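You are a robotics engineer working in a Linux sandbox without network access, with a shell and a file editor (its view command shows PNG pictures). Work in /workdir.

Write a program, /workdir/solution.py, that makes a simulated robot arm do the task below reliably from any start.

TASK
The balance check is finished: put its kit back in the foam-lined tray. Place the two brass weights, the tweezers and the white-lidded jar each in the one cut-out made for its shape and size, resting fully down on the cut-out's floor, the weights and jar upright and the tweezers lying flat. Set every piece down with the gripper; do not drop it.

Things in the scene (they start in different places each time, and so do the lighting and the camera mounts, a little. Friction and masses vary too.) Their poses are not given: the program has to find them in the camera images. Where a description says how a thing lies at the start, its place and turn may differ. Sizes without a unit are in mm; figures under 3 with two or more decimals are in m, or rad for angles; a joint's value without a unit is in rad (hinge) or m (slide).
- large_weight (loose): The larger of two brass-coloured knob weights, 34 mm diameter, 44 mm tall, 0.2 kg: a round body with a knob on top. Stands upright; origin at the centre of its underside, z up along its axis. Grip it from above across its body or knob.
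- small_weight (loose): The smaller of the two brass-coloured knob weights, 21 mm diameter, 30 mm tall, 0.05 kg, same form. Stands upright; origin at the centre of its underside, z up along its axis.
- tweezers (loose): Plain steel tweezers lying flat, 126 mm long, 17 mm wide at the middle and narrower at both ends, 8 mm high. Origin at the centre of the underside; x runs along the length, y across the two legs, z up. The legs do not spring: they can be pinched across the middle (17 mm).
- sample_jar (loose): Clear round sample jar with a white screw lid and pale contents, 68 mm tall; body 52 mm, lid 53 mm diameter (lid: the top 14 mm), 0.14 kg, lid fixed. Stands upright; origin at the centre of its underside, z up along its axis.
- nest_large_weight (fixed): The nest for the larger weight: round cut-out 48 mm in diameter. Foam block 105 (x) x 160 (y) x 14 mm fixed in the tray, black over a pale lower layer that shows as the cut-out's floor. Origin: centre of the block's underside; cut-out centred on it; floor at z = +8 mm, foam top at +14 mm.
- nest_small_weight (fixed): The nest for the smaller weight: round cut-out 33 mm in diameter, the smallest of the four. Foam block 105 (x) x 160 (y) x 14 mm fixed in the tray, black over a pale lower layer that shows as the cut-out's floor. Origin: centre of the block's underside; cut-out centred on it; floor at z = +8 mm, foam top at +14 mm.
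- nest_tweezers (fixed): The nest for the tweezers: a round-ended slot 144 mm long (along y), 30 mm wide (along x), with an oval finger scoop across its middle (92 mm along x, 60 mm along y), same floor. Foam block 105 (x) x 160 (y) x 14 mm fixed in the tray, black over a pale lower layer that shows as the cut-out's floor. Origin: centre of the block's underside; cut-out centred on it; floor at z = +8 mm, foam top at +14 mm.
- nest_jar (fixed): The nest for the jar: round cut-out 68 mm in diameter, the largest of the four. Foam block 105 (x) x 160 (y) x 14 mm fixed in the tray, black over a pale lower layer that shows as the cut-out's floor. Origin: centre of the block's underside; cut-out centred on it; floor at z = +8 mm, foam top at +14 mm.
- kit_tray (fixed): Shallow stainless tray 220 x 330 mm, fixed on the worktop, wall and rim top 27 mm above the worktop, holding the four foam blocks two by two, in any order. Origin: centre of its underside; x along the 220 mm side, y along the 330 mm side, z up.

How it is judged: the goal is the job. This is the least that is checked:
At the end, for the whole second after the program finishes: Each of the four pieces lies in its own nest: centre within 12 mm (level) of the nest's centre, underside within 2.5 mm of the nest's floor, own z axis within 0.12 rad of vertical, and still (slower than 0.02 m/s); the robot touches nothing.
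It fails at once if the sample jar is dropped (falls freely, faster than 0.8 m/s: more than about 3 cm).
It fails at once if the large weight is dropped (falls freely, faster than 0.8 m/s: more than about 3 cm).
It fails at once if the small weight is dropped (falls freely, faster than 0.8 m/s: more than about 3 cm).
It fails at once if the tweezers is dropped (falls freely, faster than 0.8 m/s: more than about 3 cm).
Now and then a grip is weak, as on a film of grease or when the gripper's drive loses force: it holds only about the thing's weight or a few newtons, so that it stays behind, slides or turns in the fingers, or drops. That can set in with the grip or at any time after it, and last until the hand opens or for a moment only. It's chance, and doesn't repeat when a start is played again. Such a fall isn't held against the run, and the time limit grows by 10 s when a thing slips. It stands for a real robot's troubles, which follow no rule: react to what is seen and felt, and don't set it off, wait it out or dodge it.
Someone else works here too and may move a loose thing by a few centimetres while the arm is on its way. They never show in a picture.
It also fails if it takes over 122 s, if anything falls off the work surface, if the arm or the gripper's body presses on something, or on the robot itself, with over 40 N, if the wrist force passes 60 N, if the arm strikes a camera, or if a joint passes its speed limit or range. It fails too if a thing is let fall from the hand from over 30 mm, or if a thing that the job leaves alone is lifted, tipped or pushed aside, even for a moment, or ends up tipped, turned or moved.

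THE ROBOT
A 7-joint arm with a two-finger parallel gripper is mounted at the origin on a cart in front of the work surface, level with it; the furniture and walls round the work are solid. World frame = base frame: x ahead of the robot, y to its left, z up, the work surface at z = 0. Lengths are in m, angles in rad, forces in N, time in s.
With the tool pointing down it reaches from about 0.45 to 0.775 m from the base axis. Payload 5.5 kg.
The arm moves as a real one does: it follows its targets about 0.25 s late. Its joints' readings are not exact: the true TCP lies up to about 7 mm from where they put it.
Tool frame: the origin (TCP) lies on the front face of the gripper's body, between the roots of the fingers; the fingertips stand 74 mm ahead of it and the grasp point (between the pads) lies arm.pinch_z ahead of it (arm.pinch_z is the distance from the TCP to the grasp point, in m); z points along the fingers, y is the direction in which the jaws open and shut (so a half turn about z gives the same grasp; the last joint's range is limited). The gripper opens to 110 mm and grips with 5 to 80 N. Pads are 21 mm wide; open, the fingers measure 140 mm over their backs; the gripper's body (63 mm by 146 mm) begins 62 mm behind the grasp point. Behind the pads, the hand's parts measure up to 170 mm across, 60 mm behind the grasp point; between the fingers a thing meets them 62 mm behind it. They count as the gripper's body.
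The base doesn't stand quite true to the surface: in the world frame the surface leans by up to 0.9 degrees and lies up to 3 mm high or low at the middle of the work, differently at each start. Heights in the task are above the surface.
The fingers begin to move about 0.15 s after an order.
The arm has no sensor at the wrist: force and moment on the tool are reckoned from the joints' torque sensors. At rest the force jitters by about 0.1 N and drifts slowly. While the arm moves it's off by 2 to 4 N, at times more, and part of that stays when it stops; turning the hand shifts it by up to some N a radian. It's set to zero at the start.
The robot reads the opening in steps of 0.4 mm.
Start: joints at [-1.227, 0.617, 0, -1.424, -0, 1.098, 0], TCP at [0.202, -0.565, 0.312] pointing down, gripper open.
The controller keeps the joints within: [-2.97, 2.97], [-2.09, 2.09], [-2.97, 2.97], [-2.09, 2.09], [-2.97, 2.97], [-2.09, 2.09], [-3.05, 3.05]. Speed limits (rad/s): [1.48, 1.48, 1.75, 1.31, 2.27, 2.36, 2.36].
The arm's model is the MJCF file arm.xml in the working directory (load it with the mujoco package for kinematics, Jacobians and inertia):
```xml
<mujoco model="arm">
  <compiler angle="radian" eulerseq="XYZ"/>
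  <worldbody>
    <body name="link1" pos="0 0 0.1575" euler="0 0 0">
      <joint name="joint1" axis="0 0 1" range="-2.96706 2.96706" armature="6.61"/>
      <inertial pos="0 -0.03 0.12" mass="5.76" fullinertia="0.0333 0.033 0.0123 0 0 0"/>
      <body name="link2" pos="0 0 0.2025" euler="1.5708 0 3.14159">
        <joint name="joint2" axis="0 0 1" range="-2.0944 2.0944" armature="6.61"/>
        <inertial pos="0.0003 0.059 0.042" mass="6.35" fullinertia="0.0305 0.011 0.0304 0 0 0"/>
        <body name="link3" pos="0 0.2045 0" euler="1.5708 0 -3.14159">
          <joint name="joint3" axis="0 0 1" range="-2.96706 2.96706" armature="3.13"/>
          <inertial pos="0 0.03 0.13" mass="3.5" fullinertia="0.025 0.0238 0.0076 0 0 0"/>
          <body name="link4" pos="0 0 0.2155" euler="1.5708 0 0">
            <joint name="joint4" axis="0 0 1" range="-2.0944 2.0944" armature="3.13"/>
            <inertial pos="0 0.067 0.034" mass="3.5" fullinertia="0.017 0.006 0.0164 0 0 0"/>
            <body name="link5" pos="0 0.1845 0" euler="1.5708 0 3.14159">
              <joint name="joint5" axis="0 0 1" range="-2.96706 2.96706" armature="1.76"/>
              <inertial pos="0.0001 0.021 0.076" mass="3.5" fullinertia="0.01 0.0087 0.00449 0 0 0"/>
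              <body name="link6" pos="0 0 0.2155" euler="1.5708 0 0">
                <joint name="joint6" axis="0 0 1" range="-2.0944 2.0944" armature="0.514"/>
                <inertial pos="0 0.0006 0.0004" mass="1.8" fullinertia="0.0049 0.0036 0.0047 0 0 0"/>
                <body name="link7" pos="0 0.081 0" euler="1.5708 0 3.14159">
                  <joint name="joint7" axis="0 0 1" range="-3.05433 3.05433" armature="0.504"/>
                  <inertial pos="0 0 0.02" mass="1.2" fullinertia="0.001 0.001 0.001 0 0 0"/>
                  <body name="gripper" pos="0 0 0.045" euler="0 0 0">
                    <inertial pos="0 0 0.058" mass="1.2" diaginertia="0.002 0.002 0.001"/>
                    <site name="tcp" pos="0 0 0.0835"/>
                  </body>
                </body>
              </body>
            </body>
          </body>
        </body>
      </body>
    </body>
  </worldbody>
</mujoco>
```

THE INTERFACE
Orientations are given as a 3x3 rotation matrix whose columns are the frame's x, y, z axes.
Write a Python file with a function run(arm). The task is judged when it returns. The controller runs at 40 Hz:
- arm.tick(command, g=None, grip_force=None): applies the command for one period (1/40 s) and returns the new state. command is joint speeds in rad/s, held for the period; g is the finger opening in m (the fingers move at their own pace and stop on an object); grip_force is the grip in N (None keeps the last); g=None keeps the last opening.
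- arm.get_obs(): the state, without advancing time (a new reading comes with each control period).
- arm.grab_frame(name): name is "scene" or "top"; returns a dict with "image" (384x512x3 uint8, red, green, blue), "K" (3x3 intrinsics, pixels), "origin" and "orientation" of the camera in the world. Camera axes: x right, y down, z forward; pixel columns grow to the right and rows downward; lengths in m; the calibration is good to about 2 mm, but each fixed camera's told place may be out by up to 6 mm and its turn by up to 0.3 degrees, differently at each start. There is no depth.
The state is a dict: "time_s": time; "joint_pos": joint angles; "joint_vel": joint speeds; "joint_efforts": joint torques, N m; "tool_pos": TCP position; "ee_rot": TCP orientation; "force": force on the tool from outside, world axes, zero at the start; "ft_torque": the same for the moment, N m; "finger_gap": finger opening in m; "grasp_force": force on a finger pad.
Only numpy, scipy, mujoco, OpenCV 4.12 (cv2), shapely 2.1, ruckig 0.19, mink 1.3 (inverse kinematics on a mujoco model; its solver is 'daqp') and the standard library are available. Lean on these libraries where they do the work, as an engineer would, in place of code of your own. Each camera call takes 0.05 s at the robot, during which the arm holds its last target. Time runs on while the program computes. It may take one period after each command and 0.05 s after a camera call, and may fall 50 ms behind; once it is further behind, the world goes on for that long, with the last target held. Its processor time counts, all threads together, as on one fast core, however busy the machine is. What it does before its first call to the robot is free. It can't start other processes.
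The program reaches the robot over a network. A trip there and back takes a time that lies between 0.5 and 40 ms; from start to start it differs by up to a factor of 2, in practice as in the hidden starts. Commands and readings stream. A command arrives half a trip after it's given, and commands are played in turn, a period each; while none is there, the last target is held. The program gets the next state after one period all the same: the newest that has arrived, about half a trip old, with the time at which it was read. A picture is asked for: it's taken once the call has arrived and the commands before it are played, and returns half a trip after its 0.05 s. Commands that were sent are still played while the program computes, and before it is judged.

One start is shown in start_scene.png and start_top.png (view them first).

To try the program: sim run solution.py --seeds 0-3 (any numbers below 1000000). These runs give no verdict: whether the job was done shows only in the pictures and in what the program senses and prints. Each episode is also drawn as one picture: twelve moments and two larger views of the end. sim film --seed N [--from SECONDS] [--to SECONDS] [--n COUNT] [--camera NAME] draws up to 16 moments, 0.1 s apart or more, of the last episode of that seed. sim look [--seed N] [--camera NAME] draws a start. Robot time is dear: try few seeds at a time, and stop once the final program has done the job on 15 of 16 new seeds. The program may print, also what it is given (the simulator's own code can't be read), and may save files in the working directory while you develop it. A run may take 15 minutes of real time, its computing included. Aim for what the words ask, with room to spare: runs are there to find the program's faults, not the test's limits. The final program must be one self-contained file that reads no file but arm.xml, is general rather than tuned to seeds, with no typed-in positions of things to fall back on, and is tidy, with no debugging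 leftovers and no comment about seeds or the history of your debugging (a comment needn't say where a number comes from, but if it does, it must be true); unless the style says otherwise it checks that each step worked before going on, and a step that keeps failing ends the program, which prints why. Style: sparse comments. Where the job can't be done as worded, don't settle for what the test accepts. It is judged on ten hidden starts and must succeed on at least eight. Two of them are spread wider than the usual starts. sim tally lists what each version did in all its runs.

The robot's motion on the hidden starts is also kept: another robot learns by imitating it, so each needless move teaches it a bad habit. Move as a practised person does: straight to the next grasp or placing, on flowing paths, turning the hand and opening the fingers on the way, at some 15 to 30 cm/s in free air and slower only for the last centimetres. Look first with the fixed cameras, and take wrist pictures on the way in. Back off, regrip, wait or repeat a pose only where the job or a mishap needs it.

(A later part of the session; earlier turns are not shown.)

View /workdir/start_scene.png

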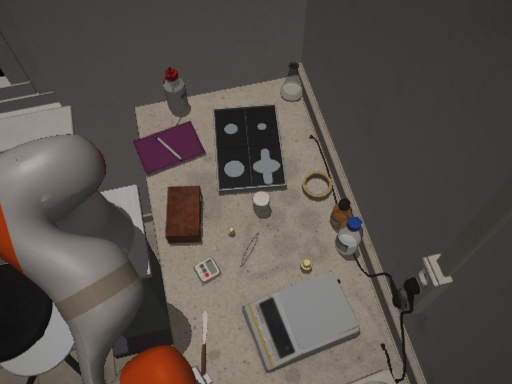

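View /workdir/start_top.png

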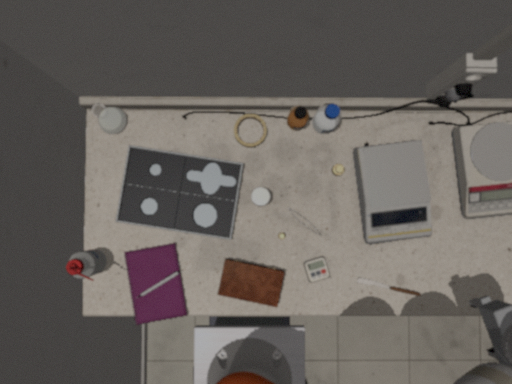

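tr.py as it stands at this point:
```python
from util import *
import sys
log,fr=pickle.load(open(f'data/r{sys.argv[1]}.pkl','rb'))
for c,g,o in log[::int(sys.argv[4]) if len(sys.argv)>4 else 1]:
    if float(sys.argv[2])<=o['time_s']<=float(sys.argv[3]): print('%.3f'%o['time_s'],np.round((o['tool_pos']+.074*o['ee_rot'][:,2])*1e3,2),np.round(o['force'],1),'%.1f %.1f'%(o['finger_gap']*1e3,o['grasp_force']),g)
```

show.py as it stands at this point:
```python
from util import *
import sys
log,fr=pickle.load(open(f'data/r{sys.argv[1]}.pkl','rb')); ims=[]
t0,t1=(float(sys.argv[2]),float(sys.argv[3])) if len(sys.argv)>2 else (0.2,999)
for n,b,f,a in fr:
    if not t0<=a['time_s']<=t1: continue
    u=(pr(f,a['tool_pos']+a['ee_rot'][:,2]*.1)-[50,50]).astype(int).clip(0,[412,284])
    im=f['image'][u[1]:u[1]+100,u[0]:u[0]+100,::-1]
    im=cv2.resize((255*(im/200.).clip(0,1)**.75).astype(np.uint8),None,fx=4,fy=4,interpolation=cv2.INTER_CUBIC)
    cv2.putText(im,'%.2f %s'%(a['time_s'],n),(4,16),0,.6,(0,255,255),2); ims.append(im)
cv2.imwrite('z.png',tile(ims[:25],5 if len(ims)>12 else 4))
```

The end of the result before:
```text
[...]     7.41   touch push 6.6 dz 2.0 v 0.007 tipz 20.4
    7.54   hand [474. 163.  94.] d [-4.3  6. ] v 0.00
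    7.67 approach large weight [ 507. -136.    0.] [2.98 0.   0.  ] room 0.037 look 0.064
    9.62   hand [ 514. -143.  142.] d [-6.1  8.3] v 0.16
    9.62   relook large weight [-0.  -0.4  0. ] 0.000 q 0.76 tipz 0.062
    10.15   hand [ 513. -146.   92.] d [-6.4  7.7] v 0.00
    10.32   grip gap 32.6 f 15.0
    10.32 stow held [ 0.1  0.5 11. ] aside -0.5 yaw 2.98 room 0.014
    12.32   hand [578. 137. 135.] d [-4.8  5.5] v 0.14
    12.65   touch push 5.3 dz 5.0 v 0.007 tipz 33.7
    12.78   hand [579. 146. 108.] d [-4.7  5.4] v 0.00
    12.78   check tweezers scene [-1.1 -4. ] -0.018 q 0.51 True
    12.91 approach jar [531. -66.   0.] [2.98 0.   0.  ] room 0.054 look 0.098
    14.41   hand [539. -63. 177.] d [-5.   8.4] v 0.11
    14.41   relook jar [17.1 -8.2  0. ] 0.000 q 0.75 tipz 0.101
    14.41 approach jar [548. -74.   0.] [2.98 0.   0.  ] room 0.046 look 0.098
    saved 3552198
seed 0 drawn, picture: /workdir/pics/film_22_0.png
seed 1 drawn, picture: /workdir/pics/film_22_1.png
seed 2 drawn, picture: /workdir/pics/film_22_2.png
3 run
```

```bash
cd /workdir; python tr.py 2 2.4 2.8 4; echo; python tr.py 2 4.2 4.6; echo; python tr.py 2 12.4 12.8; echo;  python tr.py 2 14.3 15; echo; python tr.py 1 9.1 9.5;python tr.py 1 4.7 5.1; python show.py 1
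```

View /workdir/z.png

```text
2.475 [ 451.08 -169.24  185.59] [-0.7 -0.8 -2. ] 40.9 0.0 0.041
2.575 [ 465.83 -145.53  173.26] [-0.2 -0.1  1. ] 40.9 0.0 0.041
2.675 [ 480.59 -121.81  161.07] [-0.4 -0.2  0.4] 40.9 0.0 0.041
2.775 [495.35 -98.07 149.01] [ 0.4 -0.2  0. ] 40.9 0.0 0.041

4.208 [560.5   -3.85   8.74] [-0.4  0.3  2.1] 40.9 0.0 0.041
4.233 [560.51  -3.86   8.55] [-0.1  0.4  2.1] 40.9 0.0 0.041
4.258 [560.51  -3.86   8.36] [0.6 0.1 1.8] 40.9 0.0 0.041
4.283 [560.51  -3.86   8.18] [1.  0.3 2. ] 40.9 0.0 0.041
4.308 [560.51  -3.86   8.  ] [1.1 0.2 1.9] 40.9 0.1 0.041
4.333 [560.51  -3.87   7.82] [1.9 0.2 2.2] 40.9 0.2 0.041
4.358 [560.52  -3.87   7.65] [1.7 0.4 3.2] 40.9 0.5 0.041
4.383 [560.53  -3.87   7.48] [2.3 0.4 4.8] 40.9 1.0 0.041
4.408 [560.56  -3.86   7.33] [2.8 1.3 6.3] 40.9 1.6 0.041
4.433 [560.59  -3.86   7.19] [1.9 1.9 8.1] 40.9 2.3 0.0
4.458 [560.62  -3.85   7.11] [2.4 2.4 7.9] 40.9 2.7 0.0
4.483 [560.57  -3.84   7.24] [2.2 1.8 5.9] 40.9 1.7 0.0
4.558 [560.55  -3.86   7.86] [1.5 1.9 3.1] 40.9 0.1 0.0
4.583 [560.53  -3.86   8.04] [1.2 1.9 2.8] 38.0 0.0 0.0

12.400 [579.28 144.05  45.79] [-1.1  1.3 -2.6] 32.2 15.0 0.0
12.425 [579.42 144.7   43.32] [-1.5  0.8 -3.2] 32.2 15.0 0.0
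12.450 [579.45 145.15  41.08] [-1.2  1.8 -2.3] 32.2 15.0 0.0
12.475 [579.43 145.45  39.17] [-1.4  0.7 -3.3] 32.2 15.0 0.0
12.500 [579.39 145.66  37.62] [ 0.2 -0.2 -3.8] 32.2 15.0 0.0
12.525 [579.35 145.82  36.41] [-1.1  0.  -2.9] 32.2 15.0 0.0
12.550 [579.32 145.94  35.5 ] [-1.4  0.3 -2.5] 32.2 15.0 0.0
12.575 [579.3  146.02  34.83] [-1.9  0.6 -2.6] 32.2 15.0 0.0
12.600 [579.29 146.08  34.34] [-2.  -0.3 -3. ] 32.2 15.0 0.0
12.625 [579.28 146.12  33.98] [-2.5 -0.  -1.6] 32.2 15.0 0.0
12.650 [579.28 146.15  33.69] [-3.  -0.8  2.8] 32.2 15.0 0.0
12.675 [579.29 146.18  33.54] [-4.3 -1.4 12.3] 32.2 15.1 0.047
12.700 [579.36 146.2   33.53] [-4.3 -1.8 12.9] 32.2 15.1 0.047
12.725 [579.39 146.21  33.62] [-2.4 -1.4  5.3] 32.2 15.0 0.047

14.308 [541.16 -55.48 104.95] [-0.9  1.3  0.9] 76.0 0.0 0.076
14.333 [540.33 -59.24 104.26] [-1.5 -0.8  0.2] 76.0 0.0 0.076
14.358 [539.63 -62.54 103.35] [-1.8 -1.4  0.8] 76.0 0.0 0.076
14.433 [538.03 -69.72  98.97] [-2.8 -0.1 -0.5] 76.0 0.0 0.076
14.458 [537.62 -71.33  97.23] [-0.8 -0.2 -1. ] 76.0 0.0 0.076
14.483 [537.31 -72.64  95.36] [-0.5 -1.   1.7] 76.0 0.0 0.076
14.508 [537.12 -73.63  93.25] [-1.5 -0.6  1.3] 76.0 0.0 0.076
14.533 [537.04 -74.31  90.83] [-2.8 -0.2  1.5] 76.0 0.0 0.076
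14.558 [537.1  -74.71  88.12] [-2.2  1.3  2.5] 76.0 0.0 0.076
14.583 [537.3  -74.83  85.2 ] [-1.6  1.2  1.9] 76.0 0.0 0.076
14.608 [537.62 -74.64  82.07] [-0.6  0.1  0.8] 76.0 0.0 0.076
14.633 [537.98 -74.34  78.8 ] [-0.8 -0.6  0.8] 76.0 0.0 0.076
14.658 [538.39 -73.86  75.47] [-1.   0.3  0.5] 76.0 0.0 0.076
14.683 [538.82 -73.24  72.16] [-1.5 -0.7 -0.9] 76.0 0.0 0.076
14.708 [539.29 -72.52  68.97] [-11.4   0.9  65.2] 76.0 44.0 0.076

9.100 [623.62 322.38  16.87] [ 0.2 -0.3  2.1] 17.0 15.0 0.0
9.125 [623.62 322.38  16.7 ] [-0.4 -0.6  2.4] 17.0 15.0 0.0
9.150 [623.63 322.38  16.53] [ 0.3 -0.8  2.9] 17.0 15.0 0.0
9.175 [623.63 322.38  16.35] [ 0.4 -0.7  2.8] 17.0 15.0 0.0
9.200 [623.63 322.38  16.18] [ 0.4 -0.3  3.1] 17.0 15.0 0.0
9.225 [623.63 322.38  16.  ] [0.4 0.2 2.9] 17.0 15.0 0.0
9.250 [623.63 322.38  15.82] [0.3 0.2 2.9] 17.0 15.0 0.0
9.275 [623.63 322.38  15.65] [-0.3  0.5  2.8] 17.0 15.0 0.0
9.300 [623.64 322.38  15.51] [-0.7  0.7  6.8] 17.0 15.0 0.0
9.325 [623.68 322.39  15.41] [-1.3  0.6  9.6] 17.0 15.0 0.03
9.350 [623.71 322.4   15.37] [-1.5  0.2 10.8] 17.0 15.0 0.03
9.375 [623.69 322.39  15.46] [-1.2  0.3  6.7] 17.0 15.0 0.03
9.458 [623.65 322.41  15.65] [0.1 1.  0.7] 17.4 0.0 0.03
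9.483 [623.62 322.4   15.66] [0.  0.7 0.5] 21.4 0.0 0.03
4.700 [ 479.36 -139.54    3.75] [0.2 3.9 0.1] 40.9 0.0 0.041
4.725 [ 479.36 -139.53    3.57] [ 0.5  4.2 -0.3] 40.9 0.0 0.041
4.750 [ 479.36 -139.54    3.4 ] [0.9 4.4 0.4] 40.9 0.0 0.041
4.775 [ 479.36 -139.54    3.22] [0.8 4.6 1. ] 40.9 0.0 0.041
4.800 [ 479.36 -139.54    3.05] [1.4 4.7 0.9] 40.9 0.0 0.041
4.825 [ 479.36 -139.54    2.87] [1.3 4.6 1.3] 40.9 0.0 0.041
4.850 [ 479.36 -139.54    2.72] [-1.9  5.7 19.2] 40.9 8.6 0.041
4.875 [ 479.37 -139.55    2.68] [-4.2  6.7 29.3] 40.9 13.7 0.0
4.900 [ 479.37 -139.55    2.7 ] [-4.3  6.6 27.8] 40.9 13.2 0.0
4.925 [ 479.34 -139.54    2.83] [-0.1  4.3  3.6] 40.9 1.2 0.0
5.000 [ 479.37 -139.55    3.27] [1.1 3.1 0.9] 40.9 0.0 0.0
5.025 [ 479.37 -139.54    3.45] [1.8 3.6 1.1] 38.0 0.0 0.0
5.050 [ 479.37 -139.54    3.61] [1.4 3.9 1.2] 31.9 0.0 0.0
5.075 [ 479.37 -139.54    3.77] [1.3 3.6 0.8] 23.9 0.0 0.0
5.100 [ 479.37 -139.54    3.91] [1.6 4.6 1.1] 17.0 15.1 0.0
```

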